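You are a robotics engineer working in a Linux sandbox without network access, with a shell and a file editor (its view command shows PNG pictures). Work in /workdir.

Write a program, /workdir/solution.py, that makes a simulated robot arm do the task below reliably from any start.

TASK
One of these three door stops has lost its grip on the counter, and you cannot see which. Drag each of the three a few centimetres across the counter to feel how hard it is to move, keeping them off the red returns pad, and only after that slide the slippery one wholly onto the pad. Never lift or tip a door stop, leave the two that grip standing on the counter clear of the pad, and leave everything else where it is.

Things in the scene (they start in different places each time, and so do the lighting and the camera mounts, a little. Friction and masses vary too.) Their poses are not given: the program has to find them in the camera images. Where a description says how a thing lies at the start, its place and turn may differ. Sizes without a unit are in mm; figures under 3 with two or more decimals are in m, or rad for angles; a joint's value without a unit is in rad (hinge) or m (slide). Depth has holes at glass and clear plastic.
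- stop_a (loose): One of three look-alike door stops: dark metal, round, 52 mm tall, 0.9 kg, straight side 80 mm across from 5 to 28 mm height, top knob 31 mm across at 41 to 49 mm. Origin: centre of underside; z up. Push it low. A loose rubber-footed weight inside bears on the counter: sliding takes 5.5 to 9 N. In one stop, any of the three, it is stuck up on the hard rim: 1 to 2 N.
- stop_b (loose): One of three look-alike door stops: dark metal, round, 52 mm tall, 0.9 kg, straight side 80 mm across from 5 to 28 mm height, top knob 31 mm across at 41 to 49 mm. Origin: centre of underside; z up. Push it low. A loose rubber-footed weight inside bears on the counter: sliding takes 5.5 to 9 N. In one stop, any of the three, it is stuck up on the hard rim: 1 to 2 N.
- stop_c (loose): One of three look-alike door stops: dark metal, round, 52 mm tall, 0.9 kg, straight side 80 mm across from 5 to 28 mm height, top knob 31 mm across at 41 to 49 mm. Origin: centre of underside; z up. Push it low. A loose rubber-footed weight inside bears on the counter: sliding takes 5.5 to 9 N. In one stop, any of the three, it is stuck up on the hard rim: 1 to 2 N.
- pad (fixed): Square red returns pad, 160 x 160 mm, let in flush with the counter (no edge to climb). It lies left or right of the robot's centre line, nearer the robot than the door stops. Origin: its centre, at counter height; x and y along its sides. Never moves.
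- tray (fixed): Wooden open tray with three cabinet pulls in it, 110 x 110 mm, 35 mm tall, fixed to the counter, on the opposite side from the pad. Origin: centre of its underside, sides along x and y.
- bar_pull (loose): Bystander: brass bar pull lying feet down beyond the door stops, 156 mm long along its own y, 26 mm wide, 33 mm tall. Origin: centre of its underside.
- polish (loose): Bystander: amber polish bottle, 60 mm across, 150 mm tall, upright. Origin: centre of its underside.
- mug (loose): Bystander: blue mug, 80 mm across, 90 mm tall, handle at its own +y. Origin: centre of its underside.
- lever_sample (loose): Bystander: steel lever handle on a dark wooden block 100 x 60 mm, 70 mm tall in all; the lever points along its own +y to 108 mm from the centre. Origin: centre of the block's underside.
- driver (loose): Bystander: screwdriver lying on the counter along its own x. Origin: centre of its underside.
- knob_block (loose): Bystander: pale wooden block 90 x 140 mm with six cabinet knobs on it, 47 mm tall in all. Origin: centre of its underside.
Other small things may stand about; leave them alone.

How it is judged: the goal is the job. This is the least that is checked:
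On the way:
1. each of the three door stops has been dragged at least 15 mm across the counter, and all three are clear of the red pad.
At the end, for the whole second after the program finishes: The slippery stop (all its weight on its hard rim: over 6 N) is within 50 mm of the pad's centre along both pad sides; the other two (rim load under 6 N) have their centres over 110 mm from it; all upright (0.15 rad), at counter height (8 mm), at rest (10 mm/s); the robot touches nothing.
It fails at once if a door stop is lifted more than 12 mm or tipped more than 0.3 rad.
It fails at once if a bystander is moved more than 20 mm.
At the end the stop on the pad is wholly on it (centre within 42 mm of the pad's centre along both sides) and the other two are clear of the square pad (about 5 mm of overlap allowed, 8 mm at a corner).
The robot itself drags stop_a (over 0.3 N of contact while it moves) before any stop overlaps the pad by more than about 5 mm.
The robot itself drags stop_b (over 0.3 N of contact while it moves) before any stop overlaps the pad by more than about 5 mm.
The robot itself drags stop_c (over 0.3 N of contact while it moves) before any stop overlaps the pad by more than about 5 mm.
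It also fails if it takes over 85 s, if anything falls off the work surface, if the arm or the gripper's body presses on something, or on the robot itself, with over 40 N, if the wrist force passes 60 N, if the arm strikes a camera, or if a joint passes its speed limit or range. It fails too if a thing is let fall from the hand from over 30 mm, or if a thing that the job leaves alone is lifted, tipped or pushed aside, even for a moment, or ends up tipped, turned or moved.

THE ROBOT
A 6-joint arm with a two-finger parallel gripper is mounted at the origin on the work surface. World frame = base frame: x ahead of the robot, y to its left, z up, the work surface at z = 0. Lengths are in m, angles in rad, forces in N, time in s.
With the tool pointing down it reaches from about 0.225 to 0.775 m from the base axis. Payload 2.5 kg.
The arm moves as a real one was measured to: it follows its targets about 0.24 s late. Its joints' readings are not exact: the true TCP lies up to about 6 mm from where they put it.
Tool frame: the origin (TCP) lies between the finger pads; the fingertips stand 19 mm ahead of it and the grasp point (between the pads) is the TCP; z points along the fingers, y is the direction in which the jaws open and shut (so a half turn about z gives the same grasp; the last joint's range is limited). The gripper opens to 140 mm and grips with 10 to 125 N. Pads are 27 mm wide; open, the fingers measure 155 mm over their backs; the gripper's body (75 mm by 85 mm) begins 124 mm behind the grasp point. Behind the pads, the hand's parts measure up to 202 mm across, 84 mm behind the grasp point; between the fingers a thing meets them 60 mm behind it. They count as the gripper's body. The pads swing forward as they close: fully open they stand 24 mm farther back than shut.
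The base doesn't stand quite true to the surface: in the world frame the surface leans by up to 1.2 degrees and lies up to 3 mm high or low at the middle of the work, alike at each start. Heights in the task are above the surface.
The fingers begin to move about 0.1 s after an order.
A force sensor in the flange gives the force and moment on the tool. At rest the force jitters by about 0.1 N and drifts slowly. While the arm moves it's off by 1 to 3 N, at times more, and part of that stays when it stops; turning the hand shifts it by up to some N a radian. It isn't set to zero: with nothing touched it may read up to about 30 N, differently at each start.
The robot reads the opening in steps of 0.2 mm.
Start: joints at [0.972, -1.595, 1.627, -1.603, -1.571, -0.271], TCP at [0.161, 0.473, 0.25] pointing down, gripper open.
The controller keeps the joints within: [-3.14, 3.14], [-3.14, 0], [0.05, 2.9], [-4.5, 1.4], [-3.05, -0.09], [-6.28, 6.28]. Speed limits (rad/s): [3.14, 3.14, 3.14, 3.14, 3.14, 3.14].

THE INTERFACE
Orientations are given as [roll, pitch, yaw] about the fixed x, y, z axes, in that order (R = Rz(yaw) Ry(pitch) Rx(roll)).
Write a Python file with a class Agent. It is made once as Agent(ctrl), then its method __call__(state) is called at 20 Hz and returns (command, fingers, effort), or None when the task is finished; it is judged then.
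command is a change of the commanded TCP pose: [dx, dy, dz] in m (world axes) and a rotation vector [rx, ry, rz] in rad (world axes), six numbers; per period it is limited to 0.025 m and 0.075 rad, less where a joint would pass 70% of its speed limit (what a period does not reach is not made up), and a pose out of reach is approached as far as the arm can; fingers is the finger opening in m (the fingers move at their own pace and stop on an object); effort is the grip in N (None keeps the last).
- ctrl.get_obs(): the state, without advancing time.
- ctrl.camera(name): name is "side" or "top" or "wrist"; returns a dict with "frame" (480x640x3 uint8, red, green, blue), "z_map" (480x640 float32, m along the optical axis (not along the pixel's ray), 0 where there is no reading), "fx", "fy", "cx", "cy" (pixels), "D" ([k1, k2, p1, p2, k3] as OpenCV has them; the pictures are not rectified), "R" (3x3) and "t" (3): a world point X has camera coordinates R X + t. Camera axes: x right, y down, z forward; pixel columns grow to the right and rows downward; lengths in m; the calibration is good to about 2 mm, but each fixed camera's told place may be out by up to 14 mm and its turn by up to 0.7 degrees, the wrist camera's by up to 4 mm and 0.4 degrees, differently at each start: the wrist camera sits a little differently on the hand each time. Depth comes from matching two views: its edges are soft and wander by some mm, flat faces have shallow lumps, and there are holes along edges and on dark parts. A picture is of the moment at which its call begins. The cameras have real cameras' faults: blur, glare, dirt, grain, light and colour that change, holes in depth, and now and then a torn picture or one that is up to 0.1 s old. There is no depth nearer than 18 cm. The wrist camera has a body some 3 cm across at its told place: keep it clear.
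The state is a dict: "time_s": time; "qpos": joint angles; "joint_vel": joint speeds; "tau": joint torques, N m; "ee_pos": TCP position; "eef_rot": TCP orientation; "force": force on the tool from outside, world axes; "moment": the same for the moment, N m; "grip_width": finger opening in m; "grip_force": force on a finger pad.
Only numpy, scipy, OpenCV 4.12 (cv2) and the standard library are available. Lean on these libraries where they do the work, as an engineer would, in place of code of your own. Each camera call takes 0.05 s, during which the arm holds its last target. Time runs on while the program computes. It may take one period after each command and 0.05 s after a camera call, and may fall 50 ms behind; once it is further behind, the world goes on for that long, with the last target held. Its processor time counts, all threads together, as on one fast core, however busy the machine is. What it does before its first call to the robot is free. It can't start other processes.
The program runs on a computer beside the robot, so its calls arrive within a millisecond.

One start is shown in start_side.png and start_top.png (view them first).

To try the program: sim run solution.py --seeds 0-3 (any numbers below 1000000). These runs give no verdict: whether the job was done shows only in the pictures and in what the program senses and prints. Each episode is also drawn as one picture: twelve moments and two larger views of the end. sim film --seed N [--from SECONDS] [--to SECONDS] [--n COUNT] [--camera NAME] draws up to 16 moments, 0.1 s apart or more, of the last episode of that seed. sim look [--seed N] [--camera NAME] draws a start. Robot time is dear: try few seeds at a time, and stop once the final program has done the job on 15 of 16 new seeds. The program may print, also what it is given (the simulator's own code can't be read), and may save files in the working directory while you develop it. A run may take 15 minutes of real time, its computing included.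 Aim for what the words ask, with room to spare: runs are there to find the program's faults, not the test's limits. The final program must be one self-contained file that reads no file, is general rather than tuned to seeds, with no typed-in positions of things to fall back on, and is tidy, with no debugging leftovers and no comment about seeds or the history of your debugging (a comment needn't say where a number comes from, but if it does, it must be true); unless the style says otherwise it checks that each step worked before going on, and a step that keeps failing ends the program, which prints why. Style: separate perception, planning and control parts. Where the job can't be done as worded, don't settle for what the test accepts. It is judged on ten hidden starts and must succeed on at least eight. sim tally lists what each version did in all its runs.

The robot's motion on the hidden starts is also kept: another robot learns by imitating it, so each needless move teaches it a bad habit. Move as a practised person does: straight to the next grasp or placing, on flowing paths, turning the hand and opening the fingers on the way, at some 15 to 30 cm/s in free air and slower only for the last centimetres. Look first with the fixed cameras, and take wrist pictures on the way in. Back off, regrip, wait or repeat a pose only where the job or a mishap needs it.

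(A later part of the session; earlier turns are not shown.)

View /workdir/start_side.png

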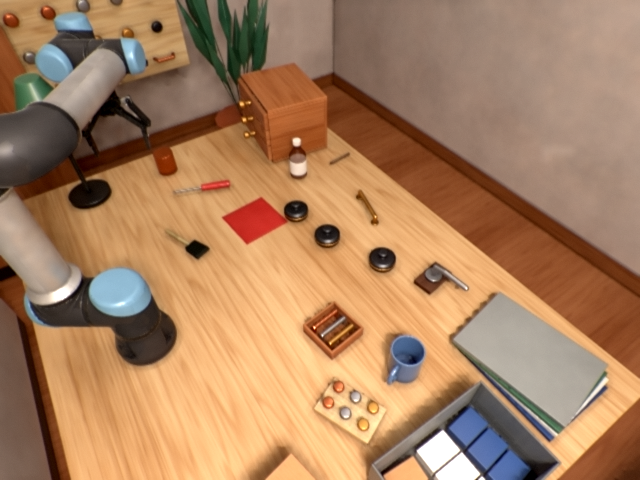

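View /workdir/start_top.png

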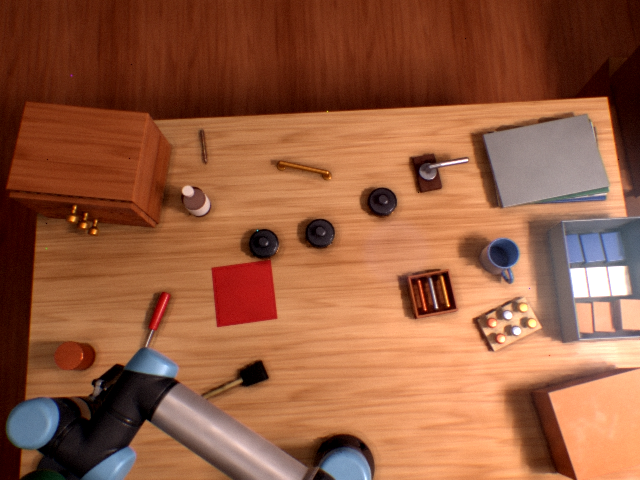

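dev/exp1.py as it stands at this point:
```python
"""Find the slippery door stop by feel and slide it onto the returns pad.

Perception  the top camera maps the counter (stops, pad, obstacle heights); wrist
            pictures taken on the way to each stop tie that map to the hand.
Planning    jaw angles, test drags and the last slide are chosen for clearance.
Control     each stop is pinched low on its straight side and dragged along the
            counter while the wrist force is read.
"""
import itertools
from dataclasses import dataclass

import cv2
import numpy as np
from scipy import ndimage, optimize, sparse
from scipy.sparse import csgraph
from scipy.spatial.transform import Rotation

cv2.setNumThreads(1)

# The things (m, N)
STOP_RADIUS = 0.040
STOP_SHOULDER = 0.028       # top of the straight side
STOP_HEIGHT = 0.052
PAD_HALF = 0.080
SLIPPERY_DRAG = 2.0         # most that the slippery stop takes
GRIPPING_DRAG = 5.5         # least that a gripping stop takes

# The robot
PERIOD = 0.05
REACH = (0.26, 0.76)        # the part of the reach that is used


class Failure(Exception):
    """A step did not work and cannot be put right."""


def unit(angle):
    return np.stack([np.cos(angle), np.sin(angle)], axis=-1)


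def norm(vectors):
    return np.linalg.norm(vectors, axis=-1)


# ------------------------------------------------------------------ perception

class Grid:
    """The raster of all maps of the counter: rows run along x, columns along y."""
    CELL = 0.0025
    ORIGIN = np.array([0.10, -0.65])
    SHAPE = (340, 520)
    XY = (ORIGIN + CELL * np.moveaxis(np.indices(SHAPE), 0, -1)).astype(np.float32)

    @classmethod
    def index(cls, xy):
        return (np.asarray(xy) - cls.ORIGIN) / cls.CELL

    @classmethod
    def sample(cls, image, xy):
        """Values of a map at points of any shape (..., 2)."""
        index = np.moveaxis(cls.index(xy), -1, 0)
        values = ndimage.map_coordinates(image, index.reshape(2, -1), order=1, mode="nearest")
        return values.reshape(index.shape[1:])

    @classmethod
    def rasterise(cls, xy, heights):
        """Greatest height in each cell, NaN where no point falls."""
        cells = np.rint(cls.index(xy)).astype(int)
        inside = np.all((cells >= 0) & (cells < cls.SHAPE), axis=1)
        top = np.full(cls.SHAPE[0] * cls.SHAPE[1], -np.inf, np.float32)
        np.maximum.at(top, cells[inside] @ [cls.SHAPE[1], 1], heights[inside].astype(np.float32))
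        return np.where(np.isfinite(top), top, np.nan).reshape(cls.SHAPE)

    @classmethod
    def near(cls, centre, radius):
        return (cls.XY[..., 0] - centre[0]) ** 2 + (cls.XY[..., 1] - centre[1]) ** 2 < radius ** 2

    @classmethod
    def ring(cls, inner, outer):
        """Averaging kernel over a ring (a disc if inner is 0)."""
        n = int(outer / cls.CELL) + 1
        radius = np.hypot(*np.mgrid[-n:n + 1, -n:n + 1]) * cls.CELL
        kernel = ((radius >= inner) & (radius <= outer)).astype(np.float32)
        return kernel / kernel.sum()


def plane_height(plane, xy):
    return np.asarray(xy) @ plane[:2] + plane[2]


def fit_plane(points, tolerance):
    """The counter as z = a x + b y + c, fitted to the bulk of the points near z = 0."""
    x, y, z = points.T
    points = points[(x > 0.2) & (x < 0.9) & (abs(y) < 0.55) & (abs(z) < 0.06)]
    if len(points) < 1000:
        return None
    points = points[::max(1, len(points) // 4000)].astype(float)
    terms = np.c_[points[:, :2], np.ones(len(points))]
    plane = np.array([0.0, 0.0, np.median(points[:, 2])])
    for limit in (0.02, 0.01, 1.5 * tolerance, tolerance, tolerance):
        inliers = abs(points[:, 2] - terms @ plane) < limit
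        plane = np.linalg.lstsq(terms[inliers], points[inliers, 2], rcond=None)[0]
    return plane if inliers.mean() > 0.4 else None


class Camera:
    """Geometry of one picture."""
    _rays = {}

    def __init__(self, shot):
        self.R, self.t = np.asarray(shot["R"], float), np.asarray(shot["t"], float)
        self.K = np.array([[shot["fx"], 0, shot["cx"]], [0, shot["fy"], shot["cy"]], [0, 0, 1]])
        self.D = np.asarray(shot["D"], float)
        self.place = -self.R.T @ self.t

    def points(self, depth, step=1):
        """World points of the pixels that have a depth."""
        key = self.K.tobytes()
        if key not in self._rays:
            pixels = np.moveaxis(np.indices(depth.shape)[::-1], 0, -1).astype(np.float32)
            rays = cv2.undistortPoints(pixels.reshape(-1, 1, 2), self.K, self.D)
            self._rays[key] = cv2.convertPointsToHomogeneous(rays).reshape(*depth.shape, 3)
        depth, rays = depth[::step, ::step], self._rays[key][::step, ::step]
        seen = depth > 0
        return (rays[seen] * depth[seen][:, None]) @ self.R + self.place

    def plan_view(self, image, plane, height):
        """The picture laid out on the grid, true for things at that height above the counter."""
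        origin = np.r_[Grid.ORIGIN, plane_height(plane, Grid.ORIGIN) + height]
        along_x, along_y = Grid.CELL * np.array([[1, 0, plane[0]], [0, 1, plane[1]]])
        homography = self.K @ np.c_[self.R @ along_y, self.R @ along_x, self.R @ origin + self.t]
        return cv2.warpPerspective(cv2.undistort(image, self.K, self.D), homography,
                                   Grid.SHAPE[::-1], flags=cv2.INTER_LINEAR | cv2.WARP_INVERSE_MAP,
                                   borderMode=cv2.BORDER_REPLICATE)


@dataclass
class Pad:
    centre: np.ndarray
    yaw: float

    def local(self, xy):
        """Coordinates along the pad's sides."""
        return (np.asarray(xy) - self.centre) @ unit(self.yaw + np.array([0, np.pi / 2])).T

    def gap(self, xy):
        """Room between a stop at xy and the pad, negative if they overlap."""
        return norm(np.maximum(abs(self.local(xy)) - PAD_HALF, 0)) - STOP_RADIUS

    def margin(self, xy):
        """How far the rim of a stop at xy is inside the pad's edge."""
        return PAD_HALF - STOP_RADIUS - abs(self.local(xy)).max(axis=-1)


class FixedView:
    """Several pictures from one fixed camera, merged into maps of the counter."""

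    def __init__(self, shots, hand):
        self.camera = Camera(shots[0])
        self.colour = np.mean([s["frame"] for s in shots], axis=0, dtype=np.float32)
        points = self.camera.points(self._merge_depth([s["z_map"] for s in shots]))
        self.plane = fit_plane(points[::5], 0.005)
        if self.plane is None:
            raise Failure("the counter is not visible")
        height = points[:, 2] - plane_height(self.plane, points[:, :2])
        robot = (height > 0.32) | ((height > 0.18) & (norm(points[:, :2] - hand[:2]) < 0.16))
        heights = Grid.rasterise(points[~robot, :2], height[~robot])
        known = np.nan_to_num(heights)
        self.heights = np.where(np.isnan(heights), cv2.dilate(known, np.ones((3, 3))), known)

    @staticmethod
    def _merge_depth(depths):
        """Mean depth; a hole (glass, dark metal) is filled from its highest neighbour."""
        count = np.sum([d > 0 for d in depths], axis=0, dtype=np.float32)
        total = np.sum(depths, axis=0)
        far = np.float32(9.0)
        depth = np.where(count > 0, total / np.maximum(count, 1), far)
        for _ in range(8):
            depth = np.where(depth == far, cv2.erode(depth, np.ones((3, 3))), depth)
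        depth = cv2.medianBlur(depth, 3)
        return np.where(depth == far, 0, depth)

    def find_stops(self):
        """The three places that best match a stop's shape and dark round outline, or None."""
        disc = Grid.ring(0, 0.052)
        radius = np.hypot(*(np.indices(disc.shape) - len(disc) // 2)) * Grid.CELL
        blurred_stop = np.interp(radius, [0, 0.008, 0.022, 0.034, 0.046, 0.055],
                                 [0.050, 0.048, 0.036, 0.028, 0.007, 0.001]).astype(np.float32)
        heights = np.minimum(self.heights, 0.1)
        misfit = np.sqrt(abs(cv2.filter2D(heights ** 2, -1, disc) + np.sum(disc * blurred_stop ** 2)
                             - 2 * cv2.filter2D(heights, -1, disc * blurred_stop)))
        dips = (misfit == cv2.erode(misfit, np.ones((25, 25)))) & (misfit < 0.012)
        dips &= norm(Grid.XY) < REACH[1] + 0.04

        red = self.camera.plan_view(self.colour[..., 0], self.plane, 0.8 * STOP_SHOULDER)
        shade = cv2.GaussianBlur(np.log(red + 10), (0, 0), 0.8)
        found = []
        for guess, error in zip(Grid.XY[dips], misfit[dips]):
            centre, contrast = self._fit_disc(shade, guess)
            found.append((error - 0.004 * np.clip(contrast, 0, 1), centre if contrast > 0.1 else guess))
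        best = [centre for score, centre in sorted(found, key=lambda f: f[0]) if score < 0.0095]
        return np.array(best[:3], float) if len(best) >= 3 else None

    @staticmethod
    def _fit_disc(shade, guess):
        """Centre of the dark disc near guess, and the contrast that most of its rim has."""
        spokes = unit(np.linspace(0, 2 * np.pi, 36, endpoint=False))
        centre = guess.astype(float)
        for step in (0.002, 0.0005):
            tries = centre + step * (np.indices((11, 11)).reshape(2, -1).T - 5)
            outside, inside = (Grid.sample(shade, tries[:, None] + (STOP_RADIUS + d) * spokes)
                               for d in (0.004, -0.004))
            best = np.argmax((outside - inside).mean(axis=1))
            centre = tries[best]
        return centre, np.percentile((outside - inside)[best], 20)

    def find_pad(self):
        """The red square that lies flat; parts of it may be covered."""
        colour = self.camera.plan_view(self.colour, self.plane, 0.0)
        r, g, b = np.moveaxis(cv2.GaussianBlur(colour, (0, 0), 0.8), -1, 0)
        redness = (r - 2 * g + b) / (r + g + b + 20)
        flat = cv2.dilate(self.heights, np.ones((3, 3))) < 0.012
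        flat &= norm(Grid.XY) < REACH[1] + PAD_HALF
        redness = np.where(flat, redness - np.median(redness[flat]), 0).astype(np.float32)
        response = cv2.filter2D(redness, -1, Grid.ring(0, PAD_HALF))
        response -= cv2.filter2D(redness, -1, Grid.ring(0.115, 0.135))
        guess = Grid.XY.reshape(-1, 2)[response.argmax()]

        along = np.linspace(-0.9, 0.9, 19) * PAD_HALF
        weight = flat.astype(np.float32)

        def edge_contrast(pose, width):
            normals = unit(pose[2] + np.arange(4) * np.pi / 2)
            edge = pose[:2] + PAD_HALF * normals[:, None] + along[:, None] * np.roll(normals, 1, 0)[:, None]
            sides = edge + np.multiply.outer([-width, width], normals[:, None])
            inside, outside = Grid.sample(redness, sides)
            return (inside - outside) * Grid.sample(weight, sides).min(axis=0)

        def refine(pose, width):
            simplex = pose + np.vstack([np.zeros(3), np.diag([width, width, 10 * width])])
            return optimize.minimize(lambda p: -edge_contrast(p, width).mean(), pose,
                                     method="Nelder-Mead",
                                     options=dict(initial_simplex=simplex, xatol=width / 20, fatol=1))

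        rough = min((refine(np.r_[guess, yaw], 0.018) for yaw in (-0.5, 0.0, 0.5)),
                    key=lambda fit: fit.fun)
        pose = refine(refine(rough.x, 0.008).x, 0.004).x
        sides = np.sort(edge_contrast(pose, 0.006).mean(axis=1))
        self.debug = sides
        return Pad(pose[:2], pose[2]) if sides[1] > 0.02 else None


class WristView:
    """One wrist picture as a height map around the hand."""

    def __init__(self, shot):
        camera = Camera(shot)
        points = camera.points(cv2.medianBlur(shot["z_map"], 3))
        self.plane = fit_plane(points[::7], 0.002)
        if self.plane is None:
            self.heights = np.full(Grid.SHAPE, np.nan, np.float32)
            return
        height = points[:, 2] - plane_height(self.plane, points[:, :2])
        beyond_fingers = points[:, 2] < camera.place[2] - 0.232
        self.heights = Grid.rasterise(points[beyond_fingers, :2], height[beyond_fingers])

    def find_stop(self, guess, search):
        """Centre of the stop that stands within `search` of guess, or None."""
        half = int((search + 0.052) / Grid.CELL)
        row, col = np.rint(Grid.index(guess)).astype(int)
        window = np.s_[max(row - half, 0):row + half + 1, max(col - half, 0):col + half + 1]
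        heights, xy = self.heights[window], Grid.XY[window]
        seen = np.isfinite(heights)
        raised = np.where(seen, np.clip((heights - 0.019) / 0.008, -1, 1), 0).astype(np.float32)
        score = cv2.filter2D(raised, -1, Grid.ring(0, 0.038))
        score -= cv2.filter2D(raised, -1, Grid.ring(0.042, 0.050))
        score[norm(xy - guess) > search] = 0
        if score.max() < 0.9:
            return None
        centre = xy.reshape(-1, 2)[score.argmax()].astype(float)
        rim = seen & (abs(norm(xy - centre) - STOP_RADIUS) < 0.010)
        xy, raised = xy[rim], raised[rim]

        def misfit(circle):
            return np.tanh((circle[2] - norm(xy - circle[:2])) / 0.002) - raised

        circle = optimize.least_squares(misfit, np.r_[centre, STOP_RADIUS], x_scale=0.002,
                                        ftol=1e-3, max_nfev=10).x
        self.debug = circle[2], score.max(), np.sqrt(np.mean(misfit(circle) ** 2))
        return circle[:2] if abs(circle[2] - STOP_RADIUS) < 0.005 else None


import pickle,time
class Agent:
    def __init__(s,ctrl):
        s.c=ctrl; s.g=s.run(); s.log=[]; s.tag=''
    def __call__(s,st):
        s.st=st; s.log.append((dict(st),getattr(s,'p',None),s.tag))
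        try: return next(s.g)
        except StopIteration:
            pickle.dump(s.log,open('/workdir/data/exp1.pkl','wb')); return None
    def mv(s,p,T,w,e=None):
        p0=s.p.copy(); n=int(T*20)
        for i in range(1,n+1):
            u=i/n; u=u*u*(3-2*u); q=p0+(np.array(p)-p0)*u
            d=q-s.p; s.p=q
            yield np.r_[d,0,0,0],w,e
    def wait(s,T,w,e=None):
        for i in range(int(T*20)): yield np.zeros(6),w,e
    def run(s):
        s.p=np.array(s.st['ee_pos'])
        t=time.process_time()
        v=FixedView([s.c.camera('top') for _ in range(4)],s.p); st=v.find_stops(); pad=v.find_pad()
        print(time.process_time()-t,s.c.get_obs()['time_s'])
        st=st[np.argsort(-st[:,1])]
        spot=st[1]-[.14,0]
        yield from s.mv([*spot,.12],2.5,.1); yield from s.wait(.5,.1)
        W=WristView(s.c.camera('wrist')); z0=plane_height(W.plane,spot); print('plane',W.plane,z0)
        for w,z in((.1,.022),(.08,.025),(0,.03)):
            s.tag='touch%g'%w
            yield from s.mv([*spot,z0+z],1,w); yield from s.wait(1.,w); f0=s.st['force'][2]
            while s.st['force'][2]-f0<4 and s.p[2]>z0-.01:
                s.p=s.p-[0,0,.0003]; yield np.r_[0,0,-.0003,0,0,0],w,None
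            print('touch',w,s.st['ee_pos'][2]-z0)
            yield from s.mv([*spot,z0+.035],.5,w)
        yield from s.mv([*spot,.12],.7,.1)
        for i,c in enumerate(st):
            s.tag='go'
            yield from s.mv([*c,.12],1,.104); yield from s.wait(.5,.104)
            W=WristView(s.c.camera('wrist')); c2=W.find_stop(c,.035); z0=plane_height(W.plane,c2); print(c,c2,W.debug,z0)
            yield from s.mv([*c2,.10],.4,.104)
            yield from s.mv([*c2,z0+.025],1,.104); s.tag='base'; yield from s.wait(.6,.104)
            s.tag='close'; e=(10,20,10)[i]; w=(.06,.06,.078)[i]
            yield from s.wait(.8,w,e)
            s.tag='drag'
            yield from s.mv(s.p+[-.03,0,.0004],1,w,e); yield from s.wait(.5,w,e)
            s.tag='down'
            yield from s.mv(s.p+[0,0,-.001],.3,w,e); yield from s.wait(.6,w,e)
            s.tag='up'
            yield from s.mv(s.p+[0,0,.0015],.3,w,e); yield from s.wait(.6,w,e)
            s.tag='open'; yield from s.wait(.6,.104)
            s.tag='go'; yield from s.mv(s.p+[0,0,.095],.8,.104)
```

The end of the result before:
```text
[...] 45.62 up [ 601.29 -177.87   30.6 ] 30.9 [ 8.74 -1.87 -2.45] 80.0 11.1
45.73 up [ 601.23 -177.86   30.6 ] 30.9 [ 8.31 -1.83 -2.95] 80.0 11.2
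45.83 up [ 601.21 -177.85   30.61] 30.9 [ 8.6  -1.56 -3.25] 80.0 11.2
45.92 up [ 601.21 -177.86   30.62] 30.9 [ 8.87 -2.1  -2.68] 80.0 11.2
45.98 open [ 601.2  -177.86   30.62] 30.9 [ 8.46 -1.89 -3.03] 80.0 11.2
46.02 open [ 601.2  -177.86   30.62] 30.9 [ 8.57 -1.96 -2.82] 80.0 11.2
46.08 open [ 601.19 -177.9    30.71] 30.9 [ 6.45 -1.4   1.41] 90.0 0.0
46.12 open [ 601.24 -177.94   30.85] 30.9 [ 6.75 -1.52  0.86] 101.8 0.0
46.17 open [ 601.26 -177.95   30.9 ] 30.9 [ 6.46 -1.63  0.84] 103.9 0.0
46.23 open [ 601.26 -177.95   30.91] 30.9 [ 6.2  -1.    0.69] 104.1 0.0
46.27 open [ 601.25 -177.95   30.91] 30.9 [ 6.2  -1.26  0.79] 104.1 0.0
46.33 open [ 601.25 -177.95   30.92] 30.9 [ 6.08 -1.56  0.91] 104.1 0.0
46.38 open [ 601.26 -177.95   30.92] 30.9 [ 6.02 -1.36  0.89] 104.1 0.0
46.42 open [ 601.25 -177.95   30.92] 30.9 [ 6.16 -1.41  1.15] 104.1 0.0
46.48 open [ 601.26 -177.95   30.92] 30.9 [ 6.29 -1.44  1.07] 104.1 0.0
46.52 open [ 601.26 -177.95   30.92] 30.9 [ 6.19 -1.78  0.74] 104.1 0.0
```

```bash
cd /workdir; python3 - <<'E'
s=open('dev/exp1.py').read()
a=s.index("        spot=st[1]"); b=s.index("        for i,c in enumerate(st)")
s=s[:a]+"        yield from s.mv([*st[0],.14],2.2,.1)\n"+s[b:]
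a=s.index("            s.tag='close'")
s=s[:a]+'''            u=np.array([-np.sin(1.243),np.cos(1.243),0]); u[2]=u[:2]@W.plane[:2]
            s.tag='drag'
            yield from s.mv(s.p+.045*u,1.4,.104); yield from s.wait(.6,.104)
            s.tag='open'; yield from s.wait(.5,.114)
            s.tag='go'; yield from s.mv(s.p+[0,0,.095],.8,.114)
'''
s=s.replace('z0+.025','z0+.017')
open('dev/exp2.py','w').write(s)
E
sim run dev/exp2.py --seeds 20; cat > dev/e2.py <<'E'
import pickle,numpy as np
np.set_printoptions(precision=2,suppress=True,linewidth=200)
L=pickle.load(open('data/exp1.pkl','rb')); u=np.array([-np.sin(1.243),np.cos(1.243),0]); n=np.array([-u[1],u[0],0]);B=np.array([u,n,[0,0,1]])
for i,(st,p,tag) in enumerate(L):
    if tag=='base': f0=np.mean([l[0]['force'] for l in L[i-4:i+1]],0); m0=np.mean([l[0]['moment'] for l in L[i-4:i+1]],0); p0=st['ee_pos']
    if tag in('drag','open'): print('%.2f'%st['time_s'],tag,B@(st['ee_pos']-p0)*1000,B@(st['force']-f0),B@(st['moment']-m0)/.22,'%.1f %.1f'%(st['grip_width']*1000,st['grip_force']))
E
python3 dev/e2.py
```

```text
seed 20: ran (24.56 s, 0.31 s of it while the program computed)
  peaks (forces smoothed over 0.04 s; joint_speed as a share of its limit): {'wrist_N': 5.95, 'joint_speed': 0.25}
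  printed:
    0.511633306 0.3417
    [0.59900002 0.096     ] [0.60530262 0.11032582] (np.float64(0.041792825882818706), np.float32(1.7214209), np.float64(0.19296214142985824)) 0.006997505343708544
    [ 0.629 -0.035] [ 0.6344702  -0.02148328] (np.float64(0.04166989035334088), np.float32(1.7252798), np.float64(0.21402385098476426)) 0.005773689695494957
    [ 0.6245 -0.1915] [ 0.6309992  -0.17775741] (np.float64(0.041817512321010726), np.float32(1.7118907), np.float64(0.1738496394325217)) 0.005021559745494281
seed 20 drawn, picture: /workdir/pics/film_28_20.png
1 run
6.23 drag [-0.01  0.   -0.04] [-0.27 -0.07  0.25] [0.04 0.02 0.04] 104.1 0.0
6.28 drag [-0.    0.   -0.06] [ 0.11 -0.48  0.42] [0.01 0.05 0.02] 104.1 0.0
6.33 drag [ 0.04  0.   -0.08] [-0.23  0.3   0.06] [ 0.    0.04 -0.01] 104.1 0.0
6.38 drag [ 0.19  0.   -0.09] [ 0.04 -0.21  0.35] [-0.01  0.05  0.02] 104.1 0.0
6.43 drag [ 0.49  0.01 -0.1 ] [-0.27 -0.04  0.2 ] [-0.    0.09  0.07] 104.1 0.0
6.48 drag [ 0.97  0.01 -0.1 ] [-0.53 -0.15  0.13] [-0.01  0.11  0.03] 104.1 0.0
6.53 drag [ 1.66  0.01 -0.1 ] [-0.68 -0.11  0.2 ] [0.02 0.14 0.01] 104.1 0.0
6.58 drag [ 2.56  0.01 -0.09] [-0.86  1.5  -0.59] [ 0.02  0.06 -0.05] 104.1 0.0
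6.63 drag [ 3.7   0.01 -0.09] [-0.45  0.35 -0.16] [ 0.04  0.08 -0.05] 104.1 0.0
6.68 drag [ 5.05  0.02 -0.09] [-0.27 -0.71 -0.58] [-0.05  0.05  0.07] 104.1 0.0
6.73 drag [ 6.54  0.   -0.04] [-0.56 -0.23 -0.42] [-0.    0.11  0.05] 104.1 0.0
6.78 drag [ 8.24 -0.   -0.01] [-0.44 -0.65 -0.16] [-0.    0.04  0.07] 104.1 0.0
6.83 drag [10.09 -0.01  0.01] [-0.17 -0.22  0.05] [-0.    0.07  0.03] 104.1 0.0
6.88 drag [12.07 -0.01  0.05] [-0.29 -0.19 -0.43] [ 0.    0.01 -0.04] 104.1 0.0
6.93 drag [14.13 -0.01  0.08] [-3.39  0.48 -1.14] [ 0.34  3.74 -0.05] 104.1 1.1
6.98 drag [16.25  0.01  0.13] [-0.49 -0.16 -0.12] [0.1  1.29 0.04] 104.1 0.5
7.03 drag [18.25  0.04  0.24] [-7.03  1.12 -0.75] [ 0.74  9.53 -0.01] 104.1 3.2
7.08 drag [20.23  0.11  0.42] [-5.76  0.82 -1.73] [ 0.9   7.75 -0.06] 104.1 2.8
7.13 drag [22.53  0.13  0.45] [-5.93  1.02 -1.01] [ 0.94  7.78 -0.07] 104.1 2.8
7.18 drag [24.82  0.14  0.49] [-6.19  0.43 -1.26] [ 0.87  7.78 -0.06] 104.1 2.8
7.23 drag [27.09  0.14  0.52] [-5.83  0.05 -1.83] [ 0.84  7.72 -0.06] 104.1 2.8
7.28 drag [29.32  0.14  0.55] [-5.33  0.34 -0.84] [ 0.79  7.74 -0.09] 104.1 2.8
7.33 drag [31.45  0.13  0.57] [-5.46 -0.1  -2.42] [ 0.69  7.62 -0.07] 104.1 2.8
7.38 drag [33.49  0.12  0.6 ] [-5.74  0.74 -1.21] [ 0.66  7.72 -0.05] 104.1 2.8
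7.43 drag [35.39  0.12  0.63] [-6.53  0.09 -0.59] [ 0.68  7.78 -0.06] 104.1 2.8
7.48 drag [37.13  0.12  0.66] [-5.21  0.49 -0.08] [ 0.6   7.69 -0.06] 104.1 2.8
7.53 drag [38.7   0.11  0.68] [-5.75  0.41 -1.5 ] [ 0.54  7.62 -0.07] 104.1 2.8
7.58 drag [40.07  0.11  0.7 ] [-6.43  0.74 -2.32] [ 0.51  7.66 -0.06] 104.1 2.8
7.63 drag [41.14  0.08  0.77] [-6.77  0.25 -1.49] [ 0.45  7.85 -0.06] 104.1 2.8
7.68 drag [42.05  0.1   0.77] [-6.17  0.21 -1.36] [ 0.47  8.07 -0.09] 104.1 2.9
7.73 drag [42.71  0.1   0.78] [-5.46 -0.02 -0.72] [ 0.45  8.07 -0.07] 104.1 2.9
7.78 drag [43.18  0.1   0.78] [-5.39 -0.52 -0.56] [ 0.46  8.19 -0.02] 104.1 2.9
7.83 drag [43.5   0.1   0.79] [-5.89 -0.73 -0.41] [0.42 8.19 0.01] 104.1 2.9
7.88 drag [43.73  0.1   0.79] [-6.54 -0.46 -0.86] [ 0.43  8.25 -0.02] 104.1 2.9
7.93 drag [43.88  0.11  0.79] [-6.43 -0.01 -0.82] [ 0.41  8.26 -0.02] 104.1 2.9
7.98 drag [43.98  0.1   0.79] [-6.56 -0.19 -1.1 ] [ 0.43  8.28 -0.01] 104.1 2.9
8.03 drag [44.05  0.11  0.79] [-6.52 -0.16 -0.84] [ 0.41  8.28 -0.  ] 104.1 2.9
8.08 drag [44.1   0.11  0.79] [-6.43 -0.5  -1.03] [0.41 8.33 0.01] 104.1 2.9
8.13 drag [44.13  0.11  0.79] [-6.2  -0.38 -0.68] [ 0.39  8.35 -0.  ] 104.1 2.9
8.18 drag [44.15  0.11  0.79] [-6.49 -0.33 -1.01] [0.37 8.36 0.02] 104.1 2.9
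8.23 open [44.16  0.11  0.79] [-6.6  -0.35 -0.64] [ 0.4   8.3  -0.02] 104.1 2.9
8.28 open [44.17  0.11  0.79] [-6.11 -0.37 -0.28] [ 0.4   8.33 -0.01] 104.1 3.0
8.33 open [44.77  0.05  0.55] [-0.41 -0.23 -0.22] [-0.12 -0.14 -0.  ] 112.8 0.0
8.38 open [44.95  0.03  0.46] [-0.79 -0.14 -0.07] [-0.03 -0.03 -0.01] 114.0 0.0
8.43 open [44.98  0.01  0.44] [-0.49 -0.11 -0.4 ] [-0.03 -0.02  0.01] 114.0 0.0
8.48 open [44.98  0.01  0.44] [-1.07  0.25 -0.18] [-0.02 -0.02 -0.  ] 114.0 0.0
8.53 open [44.99 -0.    0.44] [-0.76  0.02 -0.87] [-0.03 -0.01  0.02] 114.0 0.0
8.58 open [44.99 -0.    0.44] [-0.49  0.49 -0.39] [-0.02 -0.    0.02] 114.0 0.0
8.63 open [44.99 -0.    0.44] [-0.95  0.12 -0.21] [-0.01  0.01  0.02] 114.0 0.0
8.68 open [45.   -0.    0.44] [-1.   -0.1  -0.29] [0.   0.01 0.03] 114.0 0.0
13.16 drag [ 0.    0.   -0.04] [ 0.79  0.11 -0.25] [-0.01  0.02 -0.01] 104.1 0.0
13.21 drag [ 0.01 -0.   -0.07] [ 0.56 -0.1  -0.11] [ 0.01 -0.01  0.01] 104.1 0.0
13.26 drag [ 0.05  0.   -0.08] [ 0.37 -0.17  0.23] [ 0.02  0.05 -0.01] 104.1 0.0
13.31 drag [ 0.2   0.   -0.09] [ 0.45 -0.02  0.11] [-0.    0.02 -0.03] 104.1 0.0
13.36 drag [ 0.5   0.   -0.11] [ 0.95 -0.32 -0.11] [-0.03  0.01  0.01] 104.1 0.0
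13.41 drag [ 0.98  0.01 -0.11] [ 0.17 -0.52  0.24] [-0.04  0.08  0.03] 104.1 0.0
13.46 drag [ 1.67  0.01 -0.1 ] [-0.21 -0.05  0.67] [0.   0.1  0.01] 104.1 0.0
13.51 drag [ 2.57  0.01 -0.09] [-0.11 -0.41  0.56] [-0.03  0.14  0.05] 104.1 0.0
13.56 drag [ 3.75  0.01 -0.12] [ 0.27 -0.11  0.45] [ 0.04  0.12 -0.03] 104.1 0.0
13.61 drag [ 5.04  0.01 -0.08] [ 0.21  0.77 -0.18] [-0.    0.07 -0.04] 104.1 0.0
13.66 drag [ 6.54  0.01 -0.04] [-0.86 -0.11  0.32] [0.   0.17 0.07] 104.1 0.0
13.71 drag [ 8.24  0.01 -0.01] [-1.12  0.53  0.91] [0.07 0.19 0.03] 104.1 0.0
13.76 drag [10.09  0.01  0.01] [-0.8   0.38 -0.21] [-0.01  0.08  0.01] 104.1 0.0
13.81 drag [12.07  0.01  0.04] [-1.27 -0.12 -0.71] [0.   0.09 0.04] 104.1 0.0
13.86 drag [14.1  -0.    0.09] [-2.16 -0.91 -0.62] [-0.37  2.19  0.  ] 104.1 0.6
13.91 drag [16.25  0.    0.14] [-2.05  0.43 -1.24] [-0.09  1.53 -0.03] 104.1 0.6
13.96 drag [18.2  -0.01  0.29] [-5.81  0.21 -0.82] [-0.33  7.74 -0.07] 104.1 2.7
14.01 drag [20.3   0.01  0.44] [-5.75 -0.1  -2.11] [-0.65  7.29 -0.05] 104.1 2.6
14.06 drag [22.61  0.    0.47] [-6.13 -0.5  -2.5 ] [-0.72  7.35  0.02] 104.1 2.6
14.11 drag [24.92  0.    0.5 ] [-6.15 -1.23 -2.4 ] [-0.69  7.34  0.02] 104.1 2.6
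14.16 drag [27.19  0.01  0.53] [-5.55 -0.22 -1.74] [-0.64  7.34 -0.  ] 104.1 2.6
14.21 drag [29.41  0.01  0.56] [-6.29  0.03 -1.46] [-0.56  7.36  0.04] 104.1 2.6
14.26 drag [31.55  0.    0.59] [-5.04 -0.6  -1.26] [-0.52  7.38 -0.02] 104.1 2.6
14.31 drag [33.58  0.01  0.62] [-5.29 -1.37 -1.22] [-0.52  7.32  0.05] 104.1 2.6
14.36 drag [35.48  0.01  0.65] [-5.58 -1.04 -0.99] [-0.47  7.33  0.05] 104.1 2.6
14.41 drag [37.23  0.02  0.67] [-5.84 -0.55 -1.01] [-0.44  7.36 -0.  ] 104.1 2.6
14.46 drag [38.8   0.02  0.69] [-6.48 -0.27 -0.53] [-0.38  7.37  0.01] 104.1 2.6
14.51 drag [40.16  0.02  0.71] [-5.85 -0.94 -0.99] [-0.36  7.33  0.04] 104.1 2.6
14.56 drag [41.3   0.02  0.72] [-5.72  0.02 -1.25] [-0.34  7.26 -0.02] 104.1 2.6
14.61 drag [42.14  0.02  0.78] [-5.5  -0.09 -0.85] [-0.32  7.6  -0.04] 104.1 2.7
14.66 drag [42.8   0.02  0.78] [-5.53 -0.05 -0.37] [-0.35  7.7  -0.  ] 104.1 2.7
14.71 drag [43.28  0.02  0.79] [-6.03 -0.42 -0.8 ] [-0.33  7.73  0.03] 104.1 2.8
14.76 drag [43.6   0.03  0.79] [-6.26 -0.16 -0.33] [-0.33  7.85  0.02] 104.1 2.8
14.81 drag [43.83  0.04  0.79] [-5.84 -0.38 -0.93] [-0.34  7.76  0.02] 104.1 2.8
14.86 drag [43.99  0.04  0.79] [-5.32 -0.39 -0.88] [-0.34  7.83  0.03] 104.1 2.8
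14.91 drag [44.08  0.04  0.8 ] [-5.32 -0.58 -1.1 ] [-0.34  7.84  0.  ] 104.1 2.8
14.96 drag [44.15  0.04  0.8 ] [-5.72 -0.71 -0.95] [-0.34  7.85  0.02] 104.1 2.8
15.01 drag [44.2   0.04  0.8 ] [-5.87 -0.4  -1.11] [-0.32  7.91  0.01] 104.1 2.8
15.06 drag [44.23  0.04  0.8 ] [-6.21 -0.32 -0.7 ] [-0.33  7.88  0.01] 104.1 2.8
15.11 drag [44.25  0.04  0.79] [-6.02  0.03 -0.9 ] [-0.34  7.91  0.01] 104.1 2.8
15.16 open [44.26  0.04  0.8 ] [-6.19 -0.22 -0.45] [-0.34  7.92 -0.  ] 104.1 2.8
15.21 open [44.27  0.04  0.79] [-6.34 -0.44 -0.58] [-0.33  7.96  0.02] 104.1 2.8
15.26 open [44.81  0.03  0.55] [-0.68  0.    0.01] [-0.05  0.04  0.02] 112.8 0.0
15.31 open [44.97  0.01  0.46] [-0.6   0.05 -0.12] [0.04 0.08 0.01] 114.0 0.0
15.36 open [44.99  0.    0.45] [-0.19  0.27  0.29] [ 0.01  0.04 -0.01] 114.0 0.0
15.41 open [44.99  0.    0.46] [-0.13 -0.02  0.44] [0.03 0.06 0.02] 114.0 0.0
15.46 open [44.99  0.01  0.46] [-0.27  0.18  0.16] [ 0.03  0.07 -0.05] 114.0 0.0
15.51 open [44.99  0.01  0.46] [-0.49  0.18 -0.11] [0.03 0.05 0.03] 114.0 0.0
15.56 open [45.    0.    0.45] [-0.17  0.14  0.44] [0.02 0.07 0.  ] 114.0 0.0
15.61 open [45.    0.    0.45] [-0.16  0.41  0.12] [ 0.01  0.05 -0.04] 114.0 0.0
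20.01 drag [-0.01  0.   -0.03] [ 0.17 -0.1   0.22] [ 0.02 -0.02 -0.01] 104.1 0.0
20.06 drag [ 0.    0.01 -0.07] [0.34 0.15 0.12] [ 0.03  0.04 -0.02] 104.1 0.0
20.11 drag [ 0.05  0.02 -0.08] [ 0.38 -0.06  0.27] [-0.02  0.03  0.03] 104.1 0.0
20.16 drag [ 0.2   0.03 -0.1 ] [ 0.44 -0.24 -0.18] [0.05 0.04 0.  ] 104.1 0.0
20.21 drag [ 0.49  0.06 -0.1 ] [ 0.41 -0.16  0.13] [-0.    0.07 -0.03] 104.1 0.0
20.26 drag [ 0.97  0.04 -0.1 ] [ 0.2  -0.99  0.34] [ 0.01  0.08 -0.02] 104.1 0.0
20.31 drag [ 1.67  0.02 -0.1 ] [ 0.05 -0.67  0.67] [-0.01  0.12  0.03] 104.1 0.0
20.36 drag [ 2.58  0.01 -0.09] [-0.29  0.42  0.5 ] [ 0.03  0.09 -0.03] 104.1 0.0
20.41 drag [ 3.73  0.01 -0.1 ] [0.09 0.54 0.23] [ 0.04  0.09 -0.05] 104.1 0.0
20.46 drag [ 5.03  0.01 -0.06] [ 0.01 -0.31  0.58] [0.04 0.11 0.01] 104.1 0.0
20.51 drag [ 6.54  0.01 -0.03] [-0.58  0.63  0.48] [ 0.1   0.09 -0.08] 104.1 0.0
20.56 drag [ 8.24  0.02 -0.01] [0.41 0.33 0.25] [ 0.04  0.11 -0.03] 104.1 0.0
20.61 drag [10.09  0.01  0.02] [-0.26  0.74 -0.19] [ 0.02  0.06 -0.05] 104.1 0.0
20.66 drag [12.08  0.01  0.05] [-0.49  0.47 -0.23] [ 0.03  0.03 -0.09] 104.1 0.0
20.71 drag [13.94  0.03  0.17] [-4.49  1.35 -3.34] [ 0.46  5.5  -0.14] 104.1 2.1
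20.76 drag [16.07  0.04  0.22] [-4.    0.62 -3.04] [ 0.19  4.14 -0.05] 104.1 1.5
20.81 drag [18.33  0.05  0.24] [-3.29  0.17 -2.47] [ 0.2   4.12 -0.08] 104.1 1.5
20.86 drag [20.63  0.05  0.27] [-1.72 -0.05 -1.09] [ 0.2   4.08 -0.04] 104.1 1.5
20.91 drag [22.94  0.06  0.3 ] [-2.    0.87 -1.74] [ 0.22  4.05 -0.08] 104.1 1.5
20.96 drag [25.25  0.05  0.33] [-3.74  0.33 -2.15] [ 0.22  4.06 -0.02] 104.1 1.5
21.01 drag [27.52  0.05  0.37] [-3.37  0.69 -1.55] [ 0.25  3.99 -0.09] 104.1 1.5
21.06 drag [29.75  0.05  0.39] [-3.21 -0.08 -1.67] [ 0.19  3.93 -0.01] 104.1 1.5
21.11 drag [31.89  0.05  0.42] [-3.67 -0.42 -1.52] [0.16 3.98 0.03] 104.1 1.5
21.16 drag [33.93  0.05  0.44] [-3.13  0.1  -1.41] [ 0.24  3.94 -0.02] 104.1 1.5
21.21 drag [35.83  0.04  0.47] [-2.67  0.59 -1.56] [ 0.24  3.89 -0.1 ] 104.1 1.5
21.26 drag [37.58  0.05  0.49] [-3.32 -0.05 -2.2 ] [ 0.22  3.81 -0.06] 104.1 1.5
21.31 drag [39.16  0.04  0.51] [-2.15  0.19 -1.03] [ 0.21  3.82 -0.07] 104.1 1.5
21.36 drag [40.53  0.05  0.53] [-1.6   0.83 -1.86] [ 0.27  3.75 -0.11] 104.1 1.5
21.41 drag [41.67  0.04  0.54] [-2.17  0.65 -0.98] [ 0.28  3.84 -0.09] 104.1 1.5
21.46 drag [42.5   0.06  0.61] [-2.48  0.08 -1.87] [ 0.27  3.98 -0.08] 104.1 1.5
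21.51 drag [43.18  0.04  0.61] [-2.49 -0.36 -1.24] [ 0.21  4.1  -0.07] 104.1 1.5
21.56 drag [43.65  0.04  0.62] [-2.76 -0.07 -1.79] [ 0.24  4.12 -0.09] 104.1 1.5
21.61 drag [43.98  0.05  0.62] [-2.7   0.38 -1.43] [ 0.22  4.22 -0.09] 104.1 1.6
21.66 drag [44.2   0.05  0.62] [-2.8   0.42 -1.75] [ 0.27  4.2  -0.07] 104.1 1.6
21.71 drag [44.35  0.05  0.63] [-3.06  0.15 -1.64] [ 0.22  4.23 -0.1 ] 104.1 1.6
21.76 drag [44.46  0.05  0.62] [-2.94  0.14 -1.33] [ 0.22  4.23 -0.08] 104.1 1.6
21.81 drag [44.53  0.05  0.62] [-2.73  0.42 -1.24] [ 0.25  4.29 -0.1 ] 104.1 1.6
21.86 drag [44.58  0.05  0.62] [-2.83  0.28 -1.  ] [ 0.24  4.29 -0.07] 104.1 1.6
21.91 drag [44.61  0.05  0.63] [-2.67  0.69 -1.21] [ 0.26  4.3  -0.09] 104.1 1.6
21.96 drag [44.63  0.05  0.62] [-3.01  0.38 -1.21] [ 0.21  4.3  -0.05] 104.1 1.6
22.01 open [44.64  0.04  0.62] [-2.97  0.75 -1.07] [ 0.26  4.31 -0.08] 104.1 1.6
22.06 open [44.65  0.05  0.62] [-2.84  0.52 -1.06] [ 0.25  4.33 -0.1 ] 104.1 1.6
22.11 open [44.91  0.03  0.52] [0.09 0.26 0.67] [ 0.02 -0.01 -0.07] 112.7 0.0
22.16 open [44.98  0.01  0.5 ] [0.54 0.22 0.41] [ 0.02 -0.01 -0.04] 114.0 0.0
22.21 open [44.99  0.01  0.5 ] [0.14 0.43 0.16] [ 0.04  0.01 -0.05] 114.0 0.0
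22.26 open [44.99  0.    0.5 ] [0.35 0.4  0.11] [ 0.05 -0.01 -0.07] 114.0 0.0
22.31 open [44.99  0.    0.5 ] [ 0.03 -0.08  0.03] [ 0.01 -0.04 -0.06] 114.0 0.0
22.36 open [44.99  0.    0.5 ] [0.45 0.27 0.3 ] [ 0.04 -0.01 -0.03] 114.0 0.0
22.41 open [44.99  0.    0.5 ] [0.33 0.04 0.2 ] [ 0.01 -0.   -0.01] 114.0 0.0
22.46 open [44.99  0.    0.5 ] [ 0.27  0.31 -0.03] [ 0.06 -0.02 -0.04] 114.0 0.0
```

```bash
cd /workdir; sim film --seed 20 --from 19.5 --to 22.5 --n 6 --camera wrist
```

View /workdir/pics/film_28_20.png

```text
picture: /workdir/pics/part_0_20.png
```

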